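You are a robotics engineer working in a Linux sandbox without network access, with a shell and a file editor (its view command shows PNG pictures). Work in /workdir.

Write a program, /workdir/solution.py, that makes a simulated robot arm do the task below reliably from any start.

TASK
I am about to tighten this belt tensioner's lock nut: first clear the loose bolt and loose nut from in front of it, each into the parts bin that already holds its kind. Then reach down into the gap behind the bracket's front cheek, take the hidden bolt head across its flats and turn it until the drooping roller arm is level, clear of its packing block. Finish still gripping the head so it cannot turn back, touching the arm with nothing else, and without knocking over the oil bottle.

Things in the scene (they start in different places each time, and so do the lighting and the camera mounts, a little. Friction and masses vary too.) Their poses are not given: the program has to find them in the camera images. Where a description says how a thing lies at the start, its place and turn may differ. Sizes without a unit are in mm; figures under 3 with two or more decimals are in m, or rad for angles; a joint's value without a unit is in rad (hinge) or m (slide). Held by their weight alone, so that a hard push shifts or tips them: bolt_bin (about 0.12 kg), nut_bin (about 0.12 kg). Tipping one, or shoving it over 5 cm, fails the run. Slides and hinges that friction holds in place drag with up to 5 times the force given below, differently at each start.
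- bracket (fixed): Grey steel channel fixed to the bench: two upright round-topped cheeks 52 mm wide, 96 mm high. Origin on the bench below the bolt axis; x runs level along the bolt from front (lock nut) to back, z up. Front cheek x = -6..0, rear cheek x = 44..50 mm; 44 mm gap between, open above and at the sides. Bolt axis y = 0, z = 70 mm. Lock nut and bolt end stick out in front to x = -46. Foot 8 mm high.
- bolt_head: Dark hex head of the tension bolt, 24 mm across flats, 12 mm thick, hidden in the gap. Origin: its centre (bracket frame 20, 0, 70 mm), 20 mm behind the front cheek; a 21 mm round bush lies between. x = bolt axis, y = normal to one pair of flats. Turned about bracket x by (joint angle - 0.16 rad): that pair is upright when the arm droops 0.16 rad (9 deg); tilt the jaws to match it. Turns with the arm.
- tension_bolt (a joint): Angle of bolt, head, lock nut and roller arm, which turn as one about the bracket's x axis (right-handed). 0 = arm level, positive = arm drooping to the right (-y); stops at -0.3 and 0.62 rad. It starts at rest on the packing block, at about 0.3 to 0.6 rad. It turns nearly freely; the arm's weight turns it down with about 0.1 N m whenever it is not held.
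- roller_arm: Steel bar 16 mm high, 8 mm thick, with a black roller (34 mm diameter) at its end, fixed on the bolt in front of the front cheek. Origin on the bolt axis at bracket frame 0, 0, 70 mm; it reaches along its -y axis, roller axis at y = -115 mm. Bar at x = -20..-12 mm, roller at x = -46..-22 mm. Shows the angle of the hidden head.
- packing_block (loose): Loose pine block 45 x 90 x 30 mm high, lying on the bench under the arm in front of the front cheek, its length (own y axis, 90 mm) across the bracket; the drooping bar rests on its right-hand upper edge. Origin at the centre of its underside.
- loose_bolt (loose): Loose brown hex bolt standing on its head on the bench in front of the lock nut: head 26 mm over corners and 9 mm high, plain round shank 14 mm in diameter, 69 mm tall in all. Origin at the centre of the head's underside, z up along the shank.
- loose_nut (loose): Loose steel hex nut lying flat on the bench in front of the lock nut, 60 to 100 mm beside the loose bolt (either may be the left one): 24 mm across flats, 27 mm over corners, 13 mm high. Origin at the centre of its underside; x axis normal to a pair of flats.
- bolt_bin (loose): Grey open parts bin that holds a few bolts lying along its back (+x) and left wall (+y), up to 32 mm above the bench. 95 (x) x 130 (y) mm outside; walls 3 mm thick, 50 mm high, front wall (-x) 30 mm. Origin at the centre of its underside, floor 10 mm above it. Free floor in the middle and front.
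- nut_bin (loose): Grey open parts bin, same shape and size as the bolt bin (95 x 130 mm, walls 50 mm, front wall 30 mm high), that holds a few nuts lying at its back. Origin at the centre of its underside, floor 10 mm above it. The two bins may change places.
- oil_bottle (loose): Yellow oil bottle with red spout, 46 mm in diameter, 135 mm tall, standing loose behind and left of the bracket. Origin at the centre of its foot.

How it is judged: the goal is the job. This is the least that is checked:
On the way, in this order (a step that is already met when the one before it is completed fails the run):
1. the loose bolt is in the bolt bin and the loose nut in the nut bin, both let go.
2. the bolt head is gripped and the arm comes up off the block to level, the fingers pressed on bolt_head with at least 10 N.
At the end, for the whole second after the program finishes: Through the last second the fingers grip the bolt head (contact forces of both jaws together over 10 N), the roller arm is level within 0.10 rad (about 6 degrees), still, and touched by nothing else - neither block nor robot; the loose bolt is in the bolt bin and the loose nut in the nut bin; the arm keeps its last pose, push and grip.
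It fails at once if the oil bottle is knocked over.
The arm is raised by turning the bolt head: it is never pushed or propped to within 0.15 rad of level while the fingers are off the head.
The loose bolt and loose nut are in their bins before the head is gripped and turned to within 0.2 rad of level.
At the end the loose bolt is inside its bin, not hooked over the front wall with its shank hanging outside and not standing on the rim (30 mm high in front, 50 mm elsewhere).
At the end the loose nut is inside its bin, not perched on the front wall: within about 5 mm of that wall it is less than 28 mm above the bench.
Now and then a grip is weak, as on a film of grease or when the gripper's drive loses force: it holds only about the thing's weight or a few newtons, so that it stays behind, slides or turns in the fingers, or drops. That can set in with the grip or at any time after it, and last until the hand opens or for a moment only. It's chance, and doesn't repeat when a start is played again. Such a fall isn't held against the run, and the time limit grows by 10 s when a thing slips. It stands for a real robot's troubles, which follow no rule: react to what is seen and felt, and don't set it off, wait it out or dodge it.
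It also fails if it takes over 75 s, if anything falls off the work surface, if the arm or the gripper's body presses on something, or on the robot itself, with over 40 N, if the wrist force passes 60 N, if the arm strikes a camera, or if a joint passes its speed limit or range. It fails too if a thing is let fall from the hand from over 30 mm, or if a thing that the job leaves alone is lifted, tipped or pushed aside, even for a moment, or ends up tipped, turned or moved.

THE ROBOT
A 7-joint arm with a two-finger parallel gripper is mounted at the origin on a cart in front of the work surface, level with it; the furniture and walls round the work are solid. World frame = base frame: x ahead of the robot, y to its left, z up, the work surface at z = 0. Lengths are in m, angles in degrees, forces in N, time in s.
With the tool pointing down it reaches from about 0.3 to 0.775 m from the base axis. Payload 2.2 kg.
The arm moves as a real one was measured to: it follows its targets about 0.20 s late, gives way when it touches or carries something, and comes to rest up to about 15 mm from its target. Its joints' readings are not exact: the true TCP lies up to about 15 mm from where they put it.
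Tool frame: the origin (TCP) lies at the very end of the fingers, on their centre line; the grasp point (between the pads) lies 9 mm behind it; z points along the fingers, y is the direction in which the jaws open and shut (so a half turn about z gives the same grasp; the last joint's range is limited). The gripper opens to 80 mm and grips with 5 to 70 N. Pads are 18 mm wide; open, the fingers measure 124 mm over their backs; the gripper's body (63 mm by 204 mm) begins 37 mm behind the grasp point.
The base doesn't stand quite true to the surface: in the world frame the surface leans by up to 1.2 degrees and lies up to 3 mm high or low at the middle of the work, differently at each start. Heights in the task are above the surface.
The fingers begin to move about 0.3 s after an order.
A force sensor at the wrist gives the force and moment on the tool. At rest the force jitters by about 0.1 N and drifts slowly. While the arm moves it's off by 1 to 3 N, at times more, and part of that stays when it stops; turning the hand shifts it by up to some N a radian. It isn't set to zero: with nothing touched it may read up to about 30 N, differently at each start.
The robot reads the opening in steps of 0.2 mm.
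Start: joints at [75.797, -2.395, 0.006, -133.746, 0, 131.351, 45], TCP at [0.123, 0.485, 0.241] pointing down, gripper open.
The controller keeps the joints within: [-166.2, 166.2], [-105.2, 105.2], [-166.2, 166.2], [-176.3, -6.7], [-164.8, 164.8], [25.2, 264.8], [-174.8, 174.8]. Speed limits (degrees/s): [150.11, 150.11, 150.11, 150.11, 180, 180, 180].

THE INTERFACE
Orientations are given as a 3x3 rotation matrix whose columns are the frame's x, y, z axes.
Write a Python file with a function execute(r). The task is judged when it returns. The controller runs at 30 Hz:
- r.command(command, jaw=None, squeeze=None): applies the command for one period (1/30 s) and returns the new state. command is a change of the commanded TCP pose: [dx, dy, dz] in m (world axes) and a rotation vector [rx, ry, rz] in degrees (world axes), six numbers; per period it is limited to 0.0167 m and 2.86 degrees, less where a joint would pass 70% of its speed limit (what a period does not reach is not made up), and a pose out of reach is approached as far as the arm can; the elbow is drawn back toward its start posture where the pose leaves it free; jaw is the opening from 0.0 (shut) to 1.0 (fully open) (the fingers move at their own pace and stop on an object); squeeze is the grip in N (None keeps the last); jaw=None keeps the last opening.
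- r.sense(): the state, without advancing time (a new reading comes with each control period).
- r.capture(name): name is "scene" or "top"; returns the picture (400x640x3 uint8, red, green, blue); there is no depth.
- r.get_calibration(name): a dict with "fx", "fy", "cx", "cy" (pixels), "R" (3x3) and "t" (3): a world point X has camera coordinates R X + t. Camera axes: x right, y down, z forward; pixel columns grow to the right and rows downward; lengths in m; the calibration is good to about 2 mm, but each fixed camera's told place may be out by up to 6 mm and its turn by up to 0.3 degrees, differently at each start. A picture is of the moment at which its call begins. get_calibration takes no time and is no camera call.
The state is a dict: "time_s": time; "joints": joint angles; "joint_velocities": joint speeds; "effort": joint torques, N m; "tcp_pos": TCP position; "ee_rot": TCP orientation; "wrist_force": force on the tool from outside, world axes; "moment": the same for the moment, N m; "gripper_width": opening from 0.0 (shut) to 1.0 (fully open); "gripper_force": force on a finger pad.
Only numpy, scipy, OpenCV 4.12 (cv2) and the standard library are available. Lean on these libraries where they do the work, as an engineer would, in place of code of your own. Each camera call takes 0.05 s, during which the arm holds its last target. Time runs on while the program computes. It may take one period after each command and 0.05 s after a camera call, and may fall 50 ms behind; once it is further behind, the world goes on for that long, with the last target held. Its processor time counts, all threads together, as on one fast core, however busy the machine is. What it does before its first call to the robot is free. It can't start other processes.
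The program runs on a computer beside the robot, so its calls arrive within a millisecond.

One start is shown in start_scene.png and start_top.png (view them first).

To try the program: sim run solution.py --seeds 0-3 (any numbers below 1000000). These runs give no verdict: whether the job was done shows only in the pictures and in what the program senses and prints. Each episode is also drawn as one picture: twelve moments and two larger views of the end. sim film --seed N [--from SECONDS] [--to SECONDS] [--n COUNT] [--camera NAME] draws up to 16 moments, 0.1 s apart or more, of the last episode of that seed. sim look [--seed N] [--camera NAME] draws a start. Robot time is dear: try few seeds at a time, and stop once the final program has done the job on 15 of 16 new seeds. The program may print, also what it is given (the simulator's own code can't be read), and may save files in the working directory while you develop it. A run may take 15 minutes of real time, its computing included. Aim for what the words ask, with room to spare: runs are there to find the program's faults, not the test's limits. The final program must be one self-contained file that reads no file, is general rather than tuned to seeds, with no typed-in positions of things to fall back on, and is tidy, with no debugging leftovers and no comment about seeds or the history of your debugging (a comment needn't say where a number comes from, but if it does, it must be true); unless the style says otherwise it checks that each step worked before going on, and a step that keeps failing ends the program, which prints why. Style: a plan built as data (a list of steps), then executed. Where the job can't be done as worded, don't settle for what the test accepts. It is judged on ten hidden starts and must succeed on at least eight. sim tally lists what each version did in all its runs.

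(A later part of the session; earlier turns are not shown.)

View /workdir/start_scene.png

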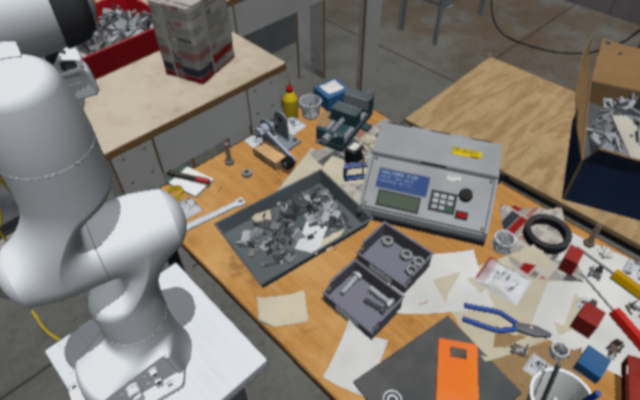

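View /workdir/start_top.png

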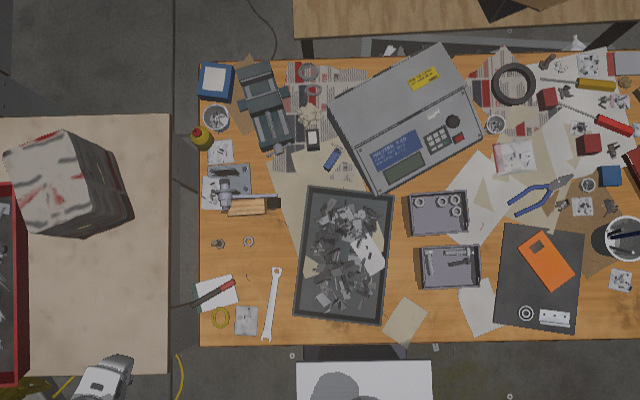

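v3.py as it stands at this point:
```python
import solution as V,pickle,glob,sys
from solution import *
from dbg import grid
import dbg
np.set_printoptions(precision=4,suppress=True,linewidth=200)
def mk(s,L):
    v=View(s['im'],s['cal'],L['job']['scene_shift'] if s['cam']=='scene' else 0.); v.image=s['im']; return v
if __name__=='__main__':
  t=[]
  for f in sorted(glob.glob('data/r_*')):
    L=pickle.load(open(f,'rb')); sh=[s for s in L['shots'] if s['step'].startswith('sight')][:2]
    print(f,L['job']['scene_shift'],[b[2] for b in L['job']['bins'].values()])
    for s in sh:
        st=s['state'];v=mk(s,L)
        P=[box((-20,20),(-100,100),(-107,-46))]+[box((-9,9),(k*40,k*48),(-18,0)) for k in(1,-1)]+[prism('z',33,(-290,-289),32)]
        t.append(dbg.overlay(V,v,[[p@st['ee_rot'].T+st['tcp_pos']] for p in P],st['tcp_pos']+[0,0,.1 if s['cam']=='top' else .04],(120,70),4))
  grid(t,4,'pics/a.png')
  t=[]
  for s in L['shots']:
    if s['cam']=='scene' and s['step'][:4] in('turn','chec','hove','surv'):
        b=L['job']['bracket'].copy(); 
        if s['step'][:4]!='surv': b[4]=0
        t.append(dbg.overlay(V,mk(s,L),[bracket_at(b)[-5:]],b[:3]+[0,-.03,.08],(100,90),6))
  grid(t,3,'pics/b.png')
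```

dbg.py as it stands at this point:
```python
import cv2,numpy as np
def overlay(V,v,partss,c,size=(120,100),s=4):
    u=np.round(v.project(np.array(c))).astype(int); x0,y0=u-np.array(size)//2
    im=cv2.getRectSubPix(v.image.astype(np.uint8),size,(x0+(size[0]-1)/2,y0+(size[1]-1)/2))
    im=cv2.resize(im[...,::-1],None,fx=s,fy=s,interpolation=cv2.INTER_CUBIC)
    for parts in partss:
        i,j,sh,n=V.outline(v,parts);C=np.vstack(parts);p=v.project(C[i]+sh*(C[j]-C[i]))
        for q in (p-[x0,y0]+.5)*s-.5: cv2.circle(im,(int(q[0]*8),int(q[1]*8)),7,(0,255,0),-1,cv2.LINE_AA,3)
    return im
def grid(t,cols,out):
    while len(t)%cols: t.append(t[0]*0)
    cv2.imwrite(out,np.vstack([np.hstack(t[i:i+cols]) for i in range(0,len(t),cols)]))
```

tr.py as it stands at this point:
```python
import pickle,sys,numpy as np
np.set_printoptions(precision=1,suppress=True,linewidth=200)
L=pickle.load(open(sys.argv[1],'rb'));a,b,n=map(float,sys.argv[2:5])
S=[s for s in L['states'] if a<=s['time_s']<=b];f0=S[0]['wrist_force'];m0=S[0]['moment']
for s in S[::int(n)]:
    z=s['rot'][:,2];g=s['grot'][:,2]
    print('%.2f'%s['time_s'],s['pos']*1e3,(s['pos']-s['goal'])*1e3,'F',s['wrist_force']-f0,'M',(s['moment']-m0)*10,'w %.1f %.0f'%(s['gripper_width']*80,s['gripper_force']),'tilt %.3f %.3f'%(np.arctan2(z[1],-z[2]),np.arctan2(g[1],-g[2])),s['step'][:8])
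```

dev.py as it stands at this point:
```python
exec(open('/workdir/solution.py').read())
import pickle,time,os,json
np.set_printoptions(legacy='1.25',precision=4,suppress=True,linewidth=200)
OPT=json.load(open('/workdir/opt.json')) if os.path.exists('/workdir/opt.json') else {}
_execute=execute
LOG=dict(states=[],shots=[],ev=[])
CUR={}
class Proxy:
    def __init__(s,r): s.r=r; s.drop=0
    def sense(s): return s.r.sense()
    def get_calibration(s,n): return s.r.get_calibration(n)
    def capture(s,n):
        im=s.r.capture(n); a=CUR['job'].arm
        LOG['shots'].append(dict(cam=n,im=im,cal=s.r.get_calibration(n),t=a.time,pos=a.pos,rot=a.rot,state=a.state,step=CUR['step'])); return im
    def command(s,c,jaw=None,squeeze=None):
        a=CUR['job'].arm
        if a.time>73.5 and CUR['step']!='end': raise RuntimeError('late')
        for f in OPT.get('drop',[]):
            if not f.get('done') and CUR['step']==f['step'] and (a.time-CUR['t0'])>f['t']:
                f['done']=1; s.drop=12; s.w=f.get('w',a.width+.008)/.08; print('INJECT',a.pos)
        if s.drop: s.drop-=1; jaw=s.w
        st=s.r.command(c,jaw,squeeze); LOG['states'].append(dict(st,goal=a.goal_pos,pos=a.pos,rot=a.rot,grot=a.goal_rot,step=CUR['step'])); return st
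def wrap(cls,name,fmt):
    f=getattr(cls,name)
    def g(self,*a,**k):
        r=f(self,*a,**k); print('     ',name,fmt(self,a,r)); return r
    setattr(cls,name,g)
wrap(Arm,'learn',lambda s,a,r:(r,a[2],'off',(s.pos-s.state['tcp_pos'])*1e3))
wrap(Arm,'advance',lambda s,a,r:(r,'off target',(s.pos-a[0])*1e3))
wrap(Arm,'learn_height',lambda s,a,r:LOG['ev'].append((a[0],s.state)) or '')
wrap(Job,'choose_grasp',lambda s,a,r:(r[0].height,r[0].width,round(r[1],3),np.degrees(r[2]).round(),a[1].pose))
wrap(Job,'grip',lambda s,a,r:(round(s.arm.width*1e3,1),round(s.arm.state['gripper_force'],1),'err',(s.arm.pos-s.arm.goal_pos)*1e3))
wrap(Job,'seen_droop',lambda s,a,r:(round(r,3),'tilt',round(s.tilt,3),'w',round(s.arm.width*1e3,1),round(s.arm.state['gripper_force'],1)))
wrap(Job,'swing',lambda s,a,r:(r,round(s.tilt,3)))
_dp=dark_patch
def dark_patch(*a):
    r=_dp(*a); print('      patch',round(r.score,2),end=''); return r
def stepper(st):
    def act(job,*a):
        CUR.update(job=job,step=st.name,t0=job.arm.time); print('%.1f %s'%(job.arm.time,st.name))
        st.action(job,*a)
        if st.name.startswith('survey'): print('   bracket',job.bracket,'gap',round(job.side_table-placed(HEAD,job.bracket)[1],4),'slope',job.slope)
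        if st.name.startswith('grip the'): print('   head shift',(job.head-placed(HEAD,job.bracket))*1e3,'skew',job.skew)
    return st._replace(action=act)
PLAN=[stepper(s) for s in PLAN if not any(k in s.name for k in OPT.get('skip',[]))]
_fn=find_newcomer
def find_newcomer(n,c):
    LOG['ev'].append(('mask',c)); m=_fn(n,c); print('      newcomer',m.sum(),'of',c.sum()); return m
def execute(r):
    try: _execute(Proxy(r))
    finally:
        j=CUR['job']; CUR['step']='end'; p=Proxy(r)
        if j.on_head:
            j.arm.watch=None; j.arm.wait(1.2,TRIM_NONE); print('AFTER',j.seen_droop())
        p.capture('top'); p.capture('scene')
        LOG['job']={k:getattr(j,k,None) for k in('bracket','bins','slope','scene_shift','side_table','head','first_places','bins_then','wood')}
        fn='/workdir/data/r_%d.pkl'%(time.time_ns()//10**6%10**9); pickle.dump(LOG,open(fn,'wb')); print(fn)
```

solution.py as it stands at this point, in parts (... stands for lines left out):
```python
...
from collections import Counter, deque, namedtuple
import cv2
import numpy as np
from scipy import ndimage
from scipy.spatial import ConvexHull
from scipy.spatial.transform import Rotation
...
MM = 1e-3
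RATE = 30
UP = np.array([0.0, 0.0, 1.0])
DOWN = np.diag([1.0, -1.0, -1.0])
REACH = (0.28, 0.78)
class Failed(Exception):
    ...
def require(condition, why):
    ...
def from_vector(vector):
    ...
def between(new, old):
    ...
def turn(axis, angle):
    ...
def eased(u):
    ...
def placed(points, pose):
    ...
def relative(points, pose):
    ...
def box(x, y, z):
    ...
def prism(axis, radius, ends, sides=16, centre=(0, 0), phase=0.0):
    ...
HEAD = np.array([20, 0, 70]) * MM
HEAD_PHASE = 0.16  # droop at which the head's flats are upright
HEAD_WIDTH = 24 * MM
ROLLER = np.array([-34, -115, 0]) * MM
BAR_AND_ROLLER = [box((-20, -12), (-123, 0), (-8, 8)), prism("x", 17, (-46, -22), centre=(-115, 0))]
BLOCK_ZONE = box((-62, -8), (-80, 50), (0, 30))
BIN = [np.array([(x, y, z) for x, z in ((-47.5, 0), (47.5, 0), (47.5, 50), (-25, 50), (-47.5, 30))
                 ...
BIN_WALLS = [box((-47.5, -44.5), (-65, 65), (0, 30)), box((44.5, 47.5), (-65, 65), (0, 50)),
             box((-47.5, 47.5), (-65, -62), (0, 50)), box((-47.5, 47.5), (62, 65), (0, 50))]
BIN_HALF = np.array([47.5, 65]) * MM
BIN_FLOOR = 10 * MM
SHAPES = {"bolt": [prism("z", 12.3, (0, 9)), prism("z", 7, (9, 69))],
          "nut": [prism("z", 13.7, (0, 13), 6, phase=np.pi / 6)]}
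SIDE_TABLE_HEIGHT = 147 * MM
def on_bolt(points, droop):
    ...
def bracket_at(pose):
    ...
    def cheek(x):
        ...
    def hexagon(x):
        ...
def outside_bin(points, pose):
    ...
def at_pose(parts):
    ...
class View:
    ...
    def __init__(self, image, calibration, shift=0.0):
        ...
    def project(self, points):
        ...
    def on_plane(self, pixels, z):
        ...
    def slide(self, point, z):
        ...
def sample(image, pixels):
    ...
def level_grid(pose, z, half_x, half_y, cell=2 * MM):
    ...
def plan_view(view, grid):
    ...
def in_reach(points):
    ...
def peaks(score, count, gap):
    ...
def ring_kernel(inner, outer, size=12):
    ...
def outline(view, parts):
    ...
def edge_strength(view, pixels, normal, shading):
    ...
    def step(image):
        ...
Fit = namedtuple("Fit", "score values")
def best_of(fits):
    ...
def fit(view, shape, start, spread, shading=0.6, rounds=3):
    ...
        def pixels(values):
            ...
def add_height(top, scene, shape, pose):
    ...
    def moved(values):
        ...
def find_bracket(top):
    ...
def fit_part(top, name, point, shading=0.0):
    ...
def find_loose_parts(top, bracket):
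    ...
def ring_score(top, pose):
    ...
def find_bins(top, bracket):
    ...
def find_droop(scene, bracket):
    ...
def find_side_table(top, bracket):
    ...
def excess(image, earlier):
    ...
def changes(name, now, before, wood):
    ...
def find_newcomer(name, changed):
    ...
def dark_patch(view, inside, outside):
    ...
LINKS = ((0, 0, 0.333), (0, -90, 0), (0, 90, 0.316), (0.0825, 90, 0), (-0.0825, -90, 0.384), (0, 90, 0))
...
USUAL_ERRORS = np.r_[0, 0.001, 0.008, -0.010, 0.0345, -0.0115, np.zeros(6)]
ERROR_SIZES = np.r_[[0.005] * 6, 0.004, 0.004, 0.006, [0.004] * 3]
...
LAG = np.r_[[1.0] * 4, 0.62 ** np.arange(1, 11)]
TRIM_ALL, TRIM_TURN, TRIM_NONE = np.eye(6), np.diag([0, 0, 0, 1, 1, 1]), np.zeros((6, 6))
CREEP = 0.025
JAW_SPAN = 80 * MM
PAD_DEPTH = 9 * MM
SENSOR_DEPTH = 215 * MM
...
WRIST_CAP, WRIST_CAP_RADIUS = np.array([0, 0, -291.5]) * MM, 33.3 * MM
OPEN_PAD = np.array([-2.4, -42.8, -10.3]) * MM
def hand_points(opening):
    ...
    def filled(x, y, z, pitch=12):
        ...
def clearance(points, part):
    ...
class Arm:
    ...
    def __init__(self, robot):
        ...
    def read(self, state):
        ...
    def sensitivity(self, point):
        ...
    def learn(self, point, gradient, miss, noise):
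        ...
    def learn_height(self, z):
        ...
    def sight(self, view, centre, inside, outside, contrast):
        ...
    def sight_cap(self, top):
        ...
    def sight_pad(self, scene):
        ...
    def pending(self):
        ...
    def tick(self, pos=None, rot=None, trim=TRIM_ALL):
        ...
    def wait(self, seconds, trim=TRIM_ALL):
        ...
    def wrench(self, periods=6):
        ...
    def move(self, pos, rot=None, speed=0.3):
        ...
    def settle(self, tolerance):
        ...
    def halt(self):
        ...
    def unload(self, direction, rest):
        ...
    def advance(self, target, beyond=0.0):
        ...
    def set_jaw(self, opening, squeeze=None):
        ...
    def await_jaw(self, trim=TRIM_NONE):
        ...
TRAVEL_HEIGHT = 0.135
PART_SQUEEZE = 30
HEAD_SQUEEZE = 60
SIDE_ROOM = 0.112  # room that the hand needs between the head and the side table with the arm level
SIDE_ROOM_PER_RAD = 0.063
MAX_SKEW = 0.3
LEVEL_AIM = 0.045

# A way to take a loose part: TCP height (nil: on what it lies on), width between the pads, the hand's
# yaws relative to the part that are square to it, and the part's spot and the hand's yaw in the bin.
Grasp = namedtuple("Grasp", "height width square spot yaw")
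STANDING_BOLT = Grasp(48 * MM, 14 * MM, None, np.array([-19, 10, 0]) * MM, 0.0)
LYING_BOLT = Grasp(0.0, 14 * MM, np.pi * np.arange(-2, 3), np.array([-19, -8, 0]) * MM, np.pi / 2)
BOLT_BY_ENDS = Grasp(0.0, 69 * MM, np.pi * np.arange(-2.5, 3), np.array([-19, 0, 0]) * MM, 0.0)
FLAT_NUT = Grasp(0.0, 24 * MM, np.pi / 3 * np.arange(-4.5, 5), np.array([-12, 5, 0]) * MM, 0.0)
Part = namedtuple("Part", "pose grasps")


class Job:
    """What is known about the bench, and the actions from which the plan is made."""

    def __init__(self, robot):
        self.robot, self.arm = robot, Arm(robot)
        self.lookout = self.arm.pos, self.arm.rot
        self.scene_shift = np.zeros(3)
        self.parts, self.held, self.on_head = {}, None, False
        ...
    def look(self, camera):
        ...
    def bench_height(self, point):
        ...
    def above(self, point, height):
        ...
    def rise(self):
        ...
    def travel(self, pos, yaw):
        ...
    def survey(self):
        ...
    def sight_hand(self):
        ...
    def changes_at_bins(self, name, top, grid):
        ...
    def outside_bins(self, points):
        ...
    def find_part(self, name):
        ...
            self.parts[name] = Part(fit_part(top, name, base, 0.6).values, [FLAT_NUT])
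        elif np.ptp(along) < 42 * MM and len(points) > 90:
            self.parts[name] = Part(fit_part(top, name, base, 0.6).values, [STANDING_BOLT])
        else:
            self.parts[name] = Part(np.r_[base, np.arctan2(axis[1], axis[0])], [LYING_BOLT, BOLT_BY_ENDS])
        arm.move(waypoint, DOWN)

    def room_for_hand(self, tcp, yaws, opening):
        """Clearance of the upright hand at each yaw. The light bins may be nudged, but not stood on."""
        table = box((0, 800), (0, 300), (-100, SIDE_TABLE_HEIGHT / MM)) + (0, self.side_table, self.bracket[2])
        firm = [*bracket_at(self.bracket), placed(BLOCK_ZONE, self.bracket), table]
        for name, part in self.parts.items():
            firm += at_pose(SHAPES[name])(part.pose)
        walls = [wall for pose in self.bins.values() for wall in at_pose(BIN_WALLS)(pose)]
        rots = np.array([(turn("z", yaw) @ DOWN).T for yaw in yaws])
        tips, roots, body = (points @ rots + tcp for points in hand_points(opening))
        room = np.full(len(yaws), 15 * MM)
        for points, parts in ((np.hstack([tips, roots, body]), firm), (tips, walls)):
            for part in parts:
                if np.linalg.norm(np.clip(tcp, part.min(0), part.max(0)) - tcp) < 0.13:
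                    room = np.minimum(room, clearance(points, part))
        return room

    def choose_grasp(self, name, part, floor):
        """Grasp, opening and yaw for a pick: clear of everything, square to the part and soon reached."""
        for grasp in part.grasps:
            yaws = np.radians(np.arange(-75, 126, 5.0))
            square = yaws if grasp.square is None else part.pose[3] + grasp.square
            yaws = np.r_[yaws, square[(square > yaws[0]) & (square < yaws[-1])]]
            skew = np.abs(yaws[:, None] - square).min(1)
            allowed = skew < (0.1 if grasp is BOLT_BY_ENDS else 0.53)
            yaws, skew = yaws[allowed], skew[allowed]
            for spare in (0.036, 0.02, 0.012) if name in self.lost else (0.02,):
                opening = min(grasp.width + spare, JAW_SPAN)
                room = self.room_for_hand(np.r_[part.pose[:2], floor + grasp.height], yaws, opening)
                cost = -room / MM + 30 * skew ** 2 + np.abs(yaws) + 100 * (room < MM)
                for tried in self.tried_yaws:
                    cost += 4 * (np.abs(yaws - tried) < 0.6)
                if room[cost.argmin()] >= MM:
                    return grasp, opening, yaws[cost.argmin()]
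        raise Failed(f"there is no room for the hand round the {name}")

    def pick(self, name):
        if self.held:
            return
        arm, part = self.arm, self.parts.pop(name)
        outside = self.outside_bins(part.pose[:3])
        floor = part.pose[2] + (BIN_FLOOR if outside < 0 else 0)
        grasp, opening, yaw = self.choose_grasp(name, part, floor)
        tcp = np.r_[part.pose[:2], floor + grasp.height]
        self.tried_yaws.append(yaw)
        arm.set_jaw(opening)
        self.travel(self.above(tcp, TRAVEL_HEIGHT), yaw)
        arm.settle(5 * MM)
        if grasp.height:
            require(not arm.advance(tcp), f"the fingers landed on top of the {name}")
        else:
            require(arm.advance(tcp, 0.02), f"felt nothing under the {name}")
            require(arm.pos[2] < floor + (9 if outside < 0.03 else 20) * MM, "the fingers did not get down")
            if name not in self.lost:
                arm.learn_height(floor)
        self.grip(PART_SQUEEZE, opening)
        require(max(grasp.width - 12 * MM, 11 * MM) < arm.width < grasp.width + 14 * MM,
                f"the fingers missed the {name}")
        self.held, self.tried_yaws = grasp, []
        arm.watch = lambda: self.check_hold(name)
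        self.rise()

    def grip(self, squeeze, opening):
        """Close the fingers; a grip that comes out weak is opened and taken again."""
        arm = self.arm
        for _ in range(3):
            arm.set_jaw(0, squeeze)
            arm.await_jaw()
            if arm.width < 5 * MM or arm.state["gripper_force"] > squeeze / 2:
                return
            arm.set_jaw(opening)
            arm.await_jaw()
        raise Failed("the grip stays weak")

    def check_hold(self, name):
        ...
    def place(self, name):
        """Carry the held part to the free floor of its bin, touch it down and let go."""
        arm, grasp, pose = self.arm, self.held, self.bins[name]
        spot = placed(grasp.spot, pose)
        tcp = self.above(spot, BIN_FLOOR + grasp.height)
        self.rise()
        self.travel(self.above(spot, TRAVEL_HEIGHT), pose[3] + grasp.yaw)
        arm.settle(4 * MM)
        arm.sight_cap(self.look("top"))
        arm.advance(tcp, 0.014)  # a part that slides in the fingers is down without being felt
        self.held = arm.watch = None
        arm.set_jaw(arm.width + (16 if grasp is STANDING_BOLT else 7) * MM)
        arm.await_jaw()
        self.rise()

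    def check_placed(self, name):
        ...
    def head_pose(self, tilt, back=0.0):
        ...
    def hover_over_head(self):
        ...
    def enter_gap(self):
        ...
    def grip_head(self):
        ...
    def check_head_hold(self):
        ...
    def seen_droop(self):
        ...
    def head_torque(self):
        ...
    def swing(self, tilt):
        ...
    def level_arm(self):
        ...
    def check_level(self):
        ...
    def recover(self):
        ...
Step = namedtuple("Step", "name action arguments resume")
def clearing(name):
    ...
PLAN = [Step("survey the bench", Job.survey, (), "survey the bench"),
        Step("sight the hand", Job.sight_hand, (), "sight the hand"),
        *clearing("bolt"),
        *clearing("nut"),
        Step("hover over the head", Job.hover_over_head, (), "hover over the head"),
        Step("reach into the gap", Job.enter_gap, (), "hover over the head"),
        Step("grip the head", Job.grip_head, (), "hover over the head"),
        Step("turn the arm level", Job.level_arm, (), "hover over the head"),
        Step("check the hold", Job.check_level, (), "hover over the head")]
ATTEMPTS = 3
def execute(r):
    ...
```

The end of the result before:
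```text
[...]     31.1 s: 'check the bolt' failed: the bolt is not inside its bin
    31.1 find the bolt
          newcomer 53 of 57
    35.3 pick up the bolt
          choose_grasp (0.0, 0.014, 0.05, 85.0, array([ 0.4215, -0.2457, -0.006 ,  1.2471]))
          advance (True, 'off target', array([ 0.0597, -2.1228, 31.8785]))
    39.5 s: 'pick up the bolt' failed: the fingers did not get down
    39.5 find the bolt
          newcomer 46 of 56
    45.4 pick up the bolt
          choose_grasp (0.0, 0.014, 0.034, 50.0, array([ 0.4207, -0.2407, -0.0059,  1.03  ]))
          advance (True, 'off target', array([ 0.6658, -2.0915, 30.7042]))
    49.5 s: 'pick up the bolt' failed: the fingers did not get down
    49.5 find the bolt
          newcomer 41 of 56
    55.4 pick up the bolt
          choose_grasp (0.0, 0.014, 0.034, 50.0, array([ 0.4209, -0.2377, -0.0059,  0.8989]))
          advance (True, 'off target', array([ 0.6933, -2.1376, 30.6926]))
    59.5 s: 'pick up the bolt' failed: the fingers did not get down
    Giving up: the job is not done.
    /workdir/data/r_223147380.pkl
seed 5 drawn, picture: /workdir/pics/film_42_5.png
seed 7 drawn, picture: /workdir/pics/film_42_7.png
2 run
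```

```bash
cd /workdir; cat > v6.py <<'E'
import solution as V,pickle,glob,sys
from solution import *
from v3 import mk
import dbg
t=[]
for a in sys.argv[1:]:
    f,step,x,y=a.split(':');L=pickle.load(open('data/r_%s.pkl'%f,'rb'))
    for s in [L['shots'][0]]+[s for s in L['shots'] if s['step']==step and s['cam']=='top'][:1]+L['shots'][-1:]:
        t.append(dbg.overlay(V,mk(s,L),[],(float(x),float(y),0.01),(120,100),5))
dbg.grid(t,3,'pics/a.png')
E
python3 v6.py "222911050:find the bolt:.52:-.14" "223122217:find the nut:.48:-.12" "223147380:check the bolt:.41:-.22"; python3 tr.py data/r_222911050.pkl 19.9 20.8 3
```

View /workdir/pics/a.png

```text
19.90 [ 522.7 -134.7   64.2] [-2.6  0.4 21.5] F [0. 0. 0.] M [0. 0. 0.] w 33.9 0 tilt -0.003 0.000 pick up 
20.00 [ 521.3 -134.6   54.2] [-4.   0.5 16.2] F [-0.2 -0.3 -0.2] M [-0.2  0.1  0.1] w 33.9 0 tilt -0.003 0.000 pick up 
20.10 [ 520.5 -134.5   46.7] [-4.8  0.6 11.9] F [-0.6  0.2 -0.4] M [-0.1  0.2  0. ] w 33.9 0 tilt -0.003 0.000 pick up 
20.20 [ 521.  -134.6   41.7] [-4.4  0.6  9.4] F [-0.5  0.1  0.2] M [-0.2  0.1 -0. ] w 33.9 0 tilt -0.002 0.000 pick up 
20.30 [ 522.3 -134.7   38.5] [-3.1  0.5  8.7] F [-0.6 -0.3  0.1] M [-0.2 -0.1  0. ] w 33.9 0 tilt -0.001 0.000 pick up 
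20.40 [ 523.7 -134.8   36.3] [-1.6  0.4  9. ] F [-0.   0.3 -0.1] M [-0.2 -0.1  0.1] w 33.9 0 tilt 0.001 0.000 pick up 
20.50 [ 524.9 -134.8   34.3] [-0.4  0.3  9.5] F [-0.7  0.   0.5] M [-0.1  0.  -0. ] w 33.9 0 tilt 0.002 0.000 pick up 
20.60 [ 525.5 -134.8   32.1] [0.2 0.3 9.8] F [-0.5 -0.1  0.1] M [-0.3 -0.1  0. ] w 33.9 0 tilt 0.003 0.000 pick up 
20.70 [ 525.7 -134.7   29.7] [0.4 0.4 9.9] F [-3.4  0.3  3.4] M [1.6 1.7 1.4] w 33.9 0 tilt 0.004 0.000 pick up 
20.80 [ 526.1 -135.1   29.4] [ 0.6 -0.2  4.9] F [-2.7  0.1  2.8] M [1.3 1.1 1.1] w 33.9 0 tilt 0.005 0.002 pick up
```

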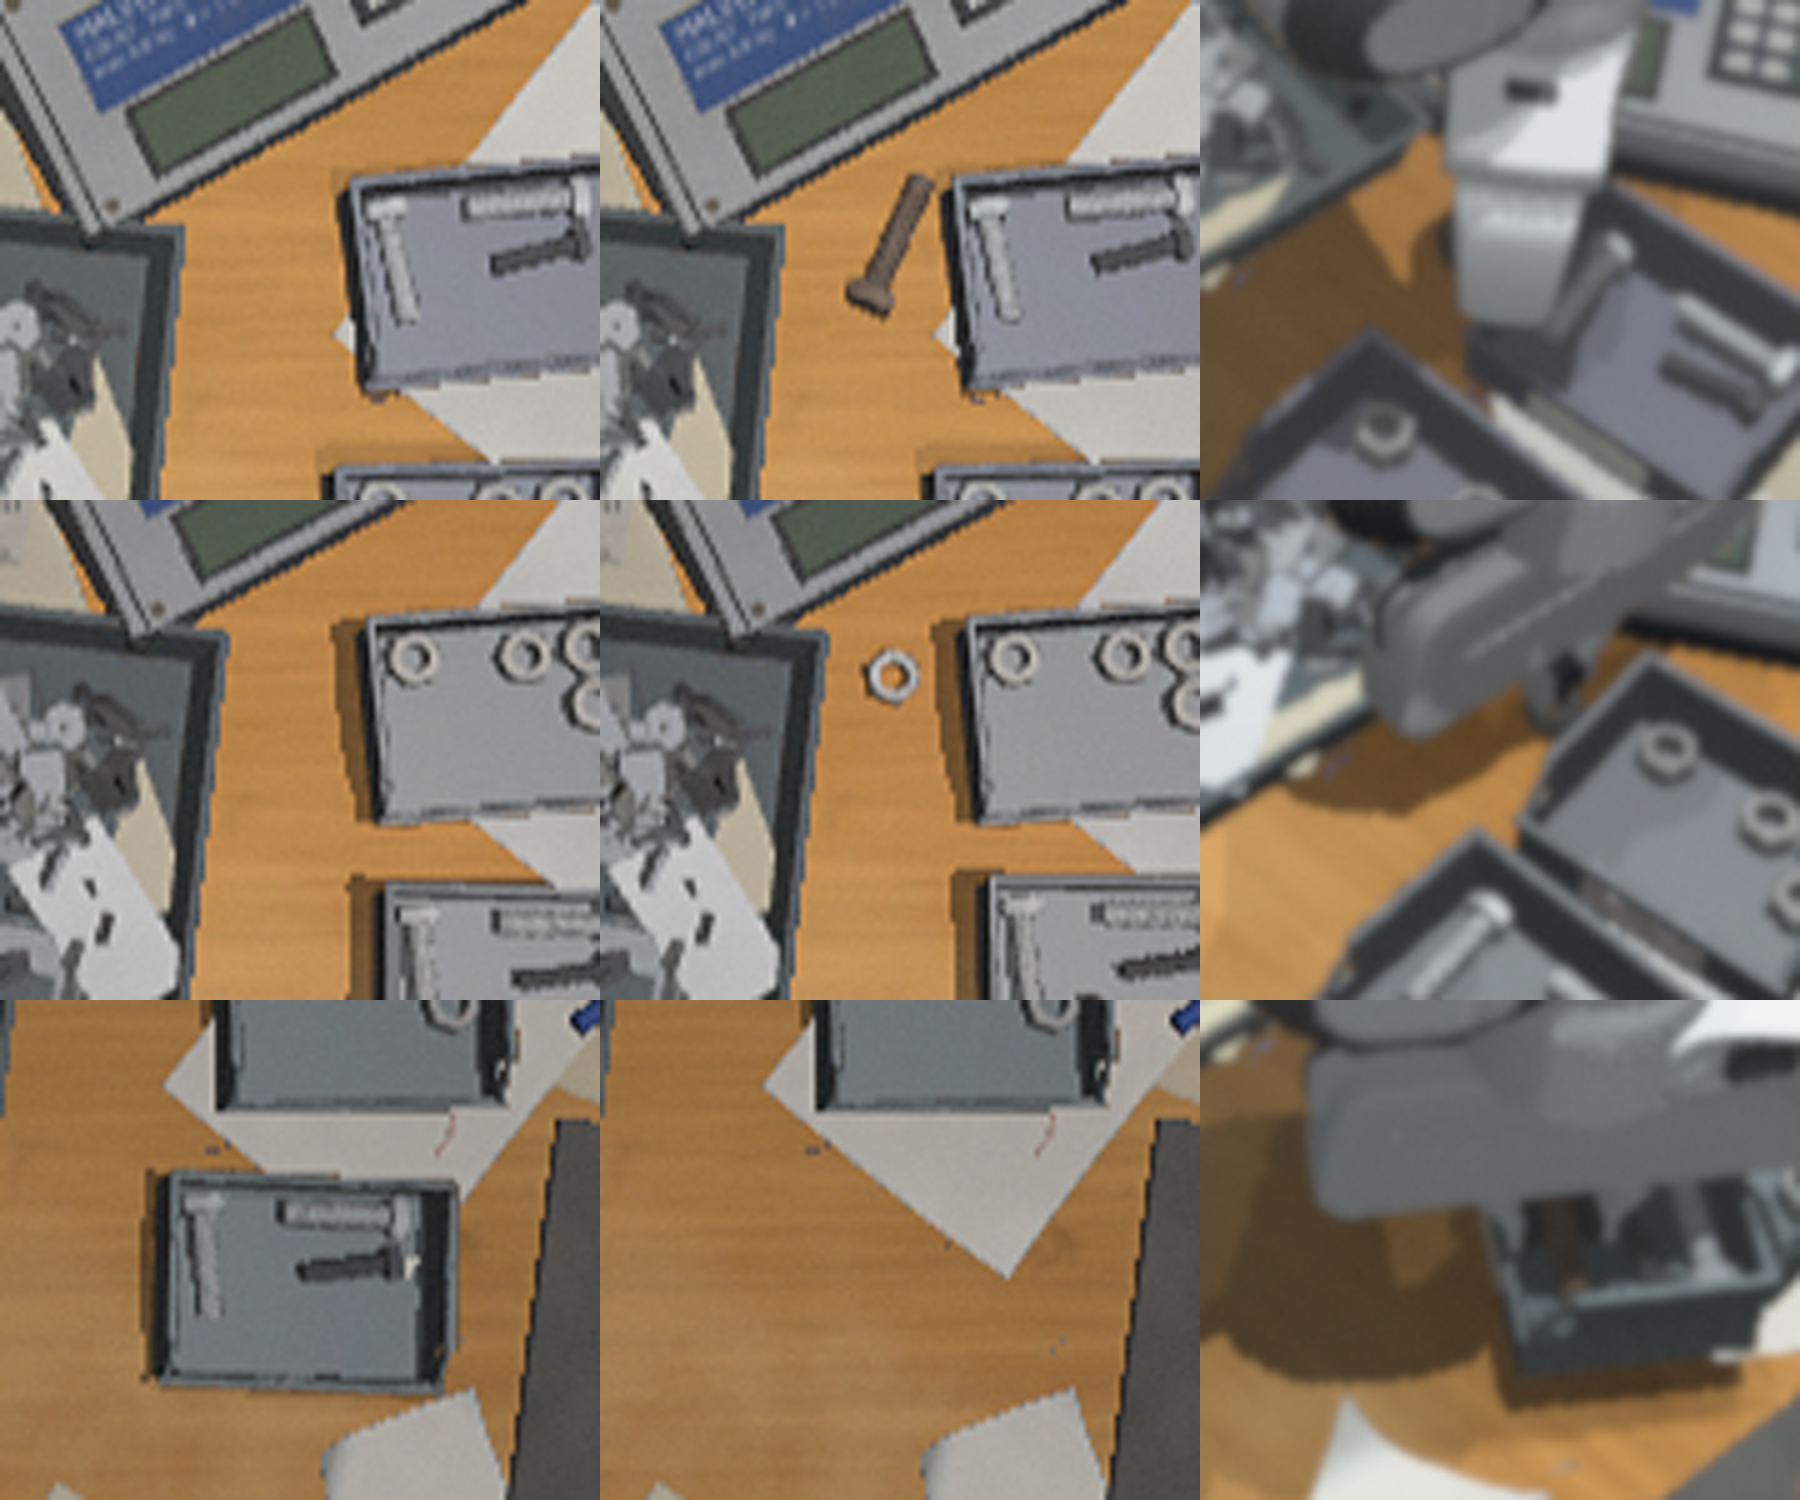

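```bash
cd /workdir; python3 - <<'E'
s=open('solution.py').read()
def rep(a,b,n=1):
    global s
    assert s.count(a)>=1,a
    s=s.replace(a,b)
def span(a,b,new):
    global s
    i=s.index(a); j=s.index(b,i); s=s[:i]+new+s[j:]
span("# A way to take a loose part","class Job",'''# A way to take a loose part: TCP height (nil: on what it lies on), width between the pads, the hand's
# yaws relative to the part that are square to it, and the part's spot and the hand's yaw in the bin.
# A lying bolt is let go a little above the floor, where the fingers cannot wedge in the bin.
Grasp = namedtuple("Grasp", "height width square spot yaw")
STANDING_BOLT = Grasp(48 * MM, 14 * MM, None, np.array([-19, 10, 0]) * MM, 0.0)
LYING_BOLT = Grasp(0.0, 14 * MM, np.pi * np.arange(-2, 3), np.array([-16, -6, 15]) * MM, np.pi / 2)
BOLT_BY_ENDS = Grasp(0.0, 69 * MM, np.pi * np.arange(-2.5, 3), np.array([-19, -4, 15]) * MM, 0.0)
FLAT_NUT = Grasp(0.0, 24 * MM, np.pi / 3 * np.arange(-4.5, 5), np.array([-12, 5, 0]) * MM, 0.0)
Part = namedtuple("Part", "pose grasps")


''')
span("    def choose_grasp","    def grip(self",'''    def choose_grasp(self, name, part, floor):
        """Grasp, opening and yaw for a pick: clear of everything, square to the part and not yet tried."""
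        lost, options = name in self.lost, []
        for rank, grasp in enumerate(part.grasps):
            yaws = np.radians(np.arange(-75, 126, 5.0))
            square = yaws if grasp.square is None else part.pose[3] + grasp.square
            yaws = np.r_[yaws, square[(square > yaws[0]) & (square < yaws[-1])]]
            skew = np.abs(yaws[:, None] - square).min(1)
            allowed = skew < (0.1 if grasp is BOLT_BY_ENDS else 0.53)
            yaws, skew = yaws[allowed], skew[allowed]
            tried = sum(np.abs(np.sin(yaws - yaw)) < 0.5 for yaw in self.tried_yaws)
            for narrowing, spare in enumerate((0.036, 0.02, 0.012) if lost else (0.02,)):
                opening = min(grasp.width + spare, JAW_SPAN)
                room = self.room_for_hand(name, np.r_[part.pose[:2], floor + grasp.height], yaws, opening)
                cost = (30 * skew ** 2 + np.abs(yaws) * (4 if lost else 1) + 15 * tried + 8 * rank + narrowing
                        - np.minimum(room / MM, 5 if lost else 15))
                options += [(c, grasp, opening, yaw) for c, yaw in zip(cost[room > MM], yaws[room > MM])]
        require(options, f"there is no room for the hand round the {name}")
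        return min(options, key=lambda option: option[0])[1:]

    def pick(self, name):
        if self.held:
            return
        arm, part = self.arm, self.parts[name]
        floor = part.pose[2] + (BIN_FLOOR if self.outside_bins(part.pose[:3]) < 0 else 0)
        grasp, opening, yaw = self.choose_grasp(name, part, floor)
        tcp = np.r_[part.pose[:2], floor + grasp.height]
        self.tried_yaws.append(yaw)
        self.rise()
        arm.set_jaw(opening)
        self.travel(self.above(tcp, TRAVEL_HEIGHT), yaw)
        arm.settle(5 * MM)
        touched = arm.advance(tcp, 0.0 if grasp.height else 0.02)
        require(arm.pos[2] < tcp[2] + 10 * MM, f"something stops the hand above the {name}")
        del self.parts[name]
        if touched and not grasp.height and name not in self.lost:
            arm.learn_height(floor)
        self.grip(PART_SQUEEZE, opening)
        require(max(grasp.width - 12 * MM, 11 * MM) < arm.width < grasp.width + 14 * MM,
                f"the fingers missed the {name}")
        self.held, self.tried_yaws = grasp, []
        arm.watch = lambda: self.check_hold(name)
        self.rise()

''')
rep("def room_for_hand(self, tcp,","def room_for_hand(self, name, tcp,")
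rep('''        for name, part in self.parts.items():
            firm += at_pose(SHAPES[name])(part.pose)
''','''        for other in self.parts.keys() - {name}:
            firm += at_pose(SHAPES[other])(self.parts[other].pose)
''')
rep("BIN_FLOOR + grasp.height)","BIN_FLOOR + grasp.spot[2] + grasp.height)")
rep("arm.advance(tcp, 0.014)  # a part that slides in the fingers is down without being felt","# Contact is not required: a part that slides in the fingers is down without being felt.\n        arm.advance(tcp, 0.0 if grasp.spot[2] else 0.014)")
open('solution.py','w').write(s)
s=open('dev.py').read()
s=s.replace("        if s.drop: s.drop-=1","""        for f in OPT.get('weak',[]):
            if not f.get('on') and CUR['step']==f['step'] and (a.time-CUR['t0'])>f['t']: f['on']=1; print('WEAK')
            if f.get('on')==1:
                if jaw>0: f['on']=2
                else: squeeze=5
        if s.drop: s.drop-=1""")
open('dev.py','w').write(s)
E
echo '{"drop":[{"step":"put the bolt in its bin","t":1.0}],"weak":[{"step":"turn the arm level","t":1.0}]}' > opt.json; sim run dev.py --seeds 4 | grep -v patch
echo '{"drop":[{"step":"put the bolt in its bin","t":0.6},{"step":"put the nut in its bin","t":0.7}],"skip":["head","gap","level","hold"]}' > opt.json; sim run dev.py --seeds 5,7 | grep -v patch
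```

```text
seed 4: ran (73.73 s, 0.71 s of it while the program computed)
  peaks (forces smoothed over 0.04 s; joint_speed as a share of its limit): {'wrist_N': 10.55, 'joint_speed': 0.63}
  printed:
    0.0 survey the bench
       bracket [0.56   0.2879 0.0063 0.0217 0.455 ] gap 0.1321 slope [-0.0014 -0.0056]
    0.0 sight the hand
    3.5 find the bolt
    3.5 pick up the bolt
          choose_grasp (0.048, 0.014, 0.034, -60.0, array([0.4366, 0.3298, 0.0063, 0.    ]))
          advance (False, 'off target', array([-0.2467,  0.5809, -0.783 ]))
          grip (13.2, 29.7, 'err', array([ 0.5455,  0.4262, -0.0852]))
    8.7 put the bolt in its bin
    INJECT [0.47   0.0836 0.1394]
    10.7 s: 'put the bolt in its bin' failed: the bolt slipped out of the fingers
    11.4 find the bolt
          newcomer 244 of 248
    16.6 pick up the bolt
          choose_grasp (0.0, 0.014, 0.026, -45.0, array([ 0.5252, -0.1353,  0.0087,  2.6867]))
          advance (True, 'off target', array([ 1.3179,  0.8376, 20.1487]))
    21.1 s: 'pick up the bolt' failed: something stops the hand above the bolt
    21.1 find the bolt
    21.1 pick up the bolt
          choose_grasp (0.0, 0.069, 0.08, 65.0, array([ 0.5252, -0.1353,  0.0087,  2.6867]))
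          advance (True, 'off target', array([ 0.6709, -1.6782,  5.7724]))
          grip (68.1, 29.9, 'err', array([0.1968, 0.201 , 0.0356]))
    28.1 put the bolt in its bin
          advance (False, 'off target', array([ 0.3031,  0.2336, -1.4306]))
    33.7 check the bolt
          newcomer 217 of 222
    36.1 find the nut
    36.1 pick up the nut
          choose_grasp (0.0, 0.024, 0.044, 19.0, array([ 0.4422,  0.2517,  0.0063, -0.2   ]))
          advance (True, 'off target', array([ 0.484 , -0.3237, -3.5755]))
          learn (True, array([0.0036]), 'off', array([-14.0355,   0.8279,  -4.1353]))
          learn_height 
          grip (23.5, 30.0, 'err', array([1.5675, 1.4211, 1.0268]))
    42.1 put the nut in its bin
          advance (True, 'off target', array([ 1.2835, -0.7222, -3.0225]))
    49.0 check the nut
          newcomer 126 of 128
    51.1 hover over the head
    54.9 reach into the gap
          advance (False, 'off target', array([ 0.1209,  0.2577, -0.8296]))
    57.1 grip the head
          grip (23.5, 59.9, 'err', array([ 1.1311,  1.8053, -0.178 ]))
       head shift [ 1.2362  2.0368 -1.0156] skew 0.0
    57.9 turn the arm level
    WEAK
    58.9 s: 'turn the arm level' failed: the grip on the head went weak
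          seen_droop (0.216, 'tilt', 0.02, 'w', 24.1, 4.1)
          swing (True, 0.245)
          swing (True, 0.295)
    63.1 hover over the head
    64.2 reach into the gap
          advance (False, 'off target', array([ 0.1627,  0.4695, -1.3159]))
    66.5 grip the head
          grip (23.5, 59.9, 'err', array([0.6973, 1.247 , 0.5638]))
       head shift [ 0.8561  1.7185 -0.7515] skew 0.0
    67.2 turn the arm level
          swing (True, -0.166)
          seen_droop (-0.039, 'tilt', -0.166, 'w', 23.5, 59.7)
    70.3 check the hold
          seen_droop (-0.039, 'tilt', -0.166, 'w', 23.5, 59.7)
    Holding the arm -2.3 degrees from level.
    Done.
          seen_droop (-0.039, 'tilt', -0.166, 'w', 23.5, 59.7)
    AFTER -0.03944770524319709
    /workdir/data/r_223338673.pkl
seed 4 drawn, picture: /workdir/pics/film_43_4.png
1 run
seed 5: ran (59.47 s, 0.87 s of it while the program computed)
  peaks (forces smoothed over 0.04 s; joint_speed as a share of its limit): {'wrist_N': 13.57, 'joint_speed': 0.69}
  printed:
    0.0 survey the bench
       bracket [0.5321 0.2906 0.0027 0.0096 0.4118] gap 0.1268 slope [0.0014 0.0067]
    0.0 sight the hand
    3.4 find the bolt
    3.4 pick up the bolt
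          choose_grasp (0.048, 0.014, 0.034, -60.0, array([0.418 , 0.3286, 0.0027, 0.    ]))
          advance (False, 'off target', array([-0.0124,  0.2625, -0.8265]))
          grip (13.2, 30.0, 'err', array([0.3024, 0.7049, 0.0086]))
    8.7 put the bolt in its bin
    INJECT [0.4171 0.2629 0.1306]
    10.2 s: 'put the bolt in its bin' failed: the bolt slipped out of the fingers
    10.9 find the bolt
          newcomer 105 of 109
    16.0 pick up the bolt
          choose_grasp (0.0, 0.014, 0.05, 50.0, array([0.3611, 0.0251, 0.0007, 0.9405]))
          advance (True, 'off target', array([ 0.2866, -0.1002,  0.8083]))
          grip (13.2, 29.8, 'err', array([1.0541, 0.6888, 0.7582]))
    22.6 put the bolt in its bin
          advance (False, 'off target', array([ 0.0445, -0.1928, -1.0996]))
    28.3 check the bolt
          newcomer 209 of 209
    30.8 find the nut
    30.8 pick up the nut
          choose_grasp (0.0, 0.024, 0.044, -7.0, array([0.4177, 0.2528, 0.0027, 0.3997]))
          advance (True, 'off target', array([ 0.2328, -0.0397,  0.1201]))
          learn (True, array([-0.0001]), 'off', array([-9.9407, -0.8998, -5.0407]))
          learn_height 
          grip (23.5, 30.0, 'err', array([1.402 , 1.6126, 0.9031]))
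    36.6 put the nut in its bin
    INJECT [0.4404 0.1173 0.1327]
    38.3 s: 'put the nut in its bin' failed: the nut slipped out of the fingers
    39.0 find the nut
          newcomer 54 of 89
    44.3 pick up the nut
          choose_grasp (0.0, 0.024, 0.044, 20.0, array([ 0.5161, -0.1029,  0.0001, -0.1338]))
          advance (True, 'off target', array([-1.6598, -1.3582, 32.3315]))
    48.5 s: 'pick up the nut' failed: something stops the hand above the nut
    48.5 find the nut
    48.5 pick up the nut
          choose_grasp (0.0, 0.024, 0.06, -35.0, array([ 0.5161, -0.1029,  0.0001, -0.1338]))
          advance (True, 'off target', array([-4.6033,  0.2343, 32.5915]))
    52.5 s: 'pick up the nut' failed: something stops the hand above the nut
    52.5 find the nut
    52.5 pick up the nut
          choose_grasp (0.0, 0.024, 0.06, 80.0, array([ 0.5161, -0.1029,  0.0001, -0.1338]))
          advance (True, 'off target', array([ 1.0608, -1.0291, 20.5773]))
    58.1 s: 'pick up the nut' failed: something stops the hand above the nut
    Giving up: the job is not done.
    /workdir/data/r_223440603.pkl
seed 7: ran (64.96 s, 0.89 s of it while the program computed)
  peaks (forces smoothed over 0.04 s; joint_speed as a share of its limit): {'wrist_N': 12.54, 'joint_speed': 0.69}
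  printed:
    0.0 survey the bench
       bracket [ 0.5268  0.2856  0.0032 -0.1244  0.4976] gap 0.137 slope [0.0022 0.0169]
    0.0 sight the hand
    3.5 find the bolt
    3.5 pick up the bolt
          choose_grasp (0.048, 0.014, 0.034, -65.0, array([0.406 , 0.335 , 0.0032, 0.    ]))
          advance (False, 'off target', array([-0.1712,  0.1942, -0.8159]))
          grip (13.2, 30.0, 'err', array([0.471 , 0.7662, 0.0947]))
    8.8 put the bolt in its bin
    INJECT [0.4095 0.2689 0.1313]
    10.3 s: 'put the bolt in its bin' failed: the bolt slipped out of the fingers
    11.0 find the bolt
          newcomer 148 of 151
    16.1 pick up the bolt
          choose_grasp (0.0, 0.014, 0.05, 35.0, array([ 0.3748,  0.0188, -0.0016, -2.4705]))
          advance (True, 'off target', array([ 0.1921, -0.2178,  3.3621]))
          grip (13.2, 30.0, 'err', array([ 1.4487, -0.6999,  0.4093]))
    22.5 put the bolt in its bin
          advance (False, 'off target', array([ 0.9568, -0.9338,  0.1287]))
    28.2 check the bolt
          newcomer 202 of 203
    30.6 find the nut
    30.6 pick up the nut
          choose_grasp (0.0, 0.024, 0.044, 17.0, array([ 0.3964,  0.2595,  0.0032, -0.2267]))
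          advance (True, 'off target', array([ 0.1801, -0.324 ,  0.6458]))
          learn (True, array([-0.0006]), 'off', array([-6.5084, -2.2096, -4.9522]))
          learn_height 
          grip (23.5, 30.0, 'err', array([0.9155, 2.3444, 0.8862]))
    36.4 put the nut in its bin
    INJECT [0.4245 0.1492 0.1326]
    38.1 s: 'put the nut in its bin' failed: the nut slipped out of the fingers
    38.8 find the nut
          newcomer 14 of 59
    44.0 pick up the nut
          choose_grasp (0.0, 0.024, 0.06, -15.0, array([ 0.4655, -0.0219, -0.002 ,  0.212 ]))
          advance (True, 'off target', array([ 2.0074,  2.7845, 10.4703]))
    48.8 s: 'pick up the nut' failed: something stops the hand above the nut
    48.8 find the nut
    48.8 pick up the nut
          choose_grasp (0.0, 0.024, 0.06, 40.0, array([ 0.4655, -0.0219, -0.002 ,  0.212 ]))
          advance (True, 'off target', array([ 0.2007, -0.1117,  3.4301]))
          grip (22.6, 30.0, 'err', array([2.0566, 0.3512, 0.9129]))
    55.5 put the nut in its bin
          advance (True, 'off target', array([ 1.4236, -0.0415,  3.7723]))
    61.0 check the nut
          newcomer 145 of 150
    Done.
    /workdir/data/r_223481691.pkl
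seed 5 drawn, picture: /workdir/pics/film_45_5.png
seed 7 drawn, picture: /workdir/pics/film_45_7.png
2 run
```

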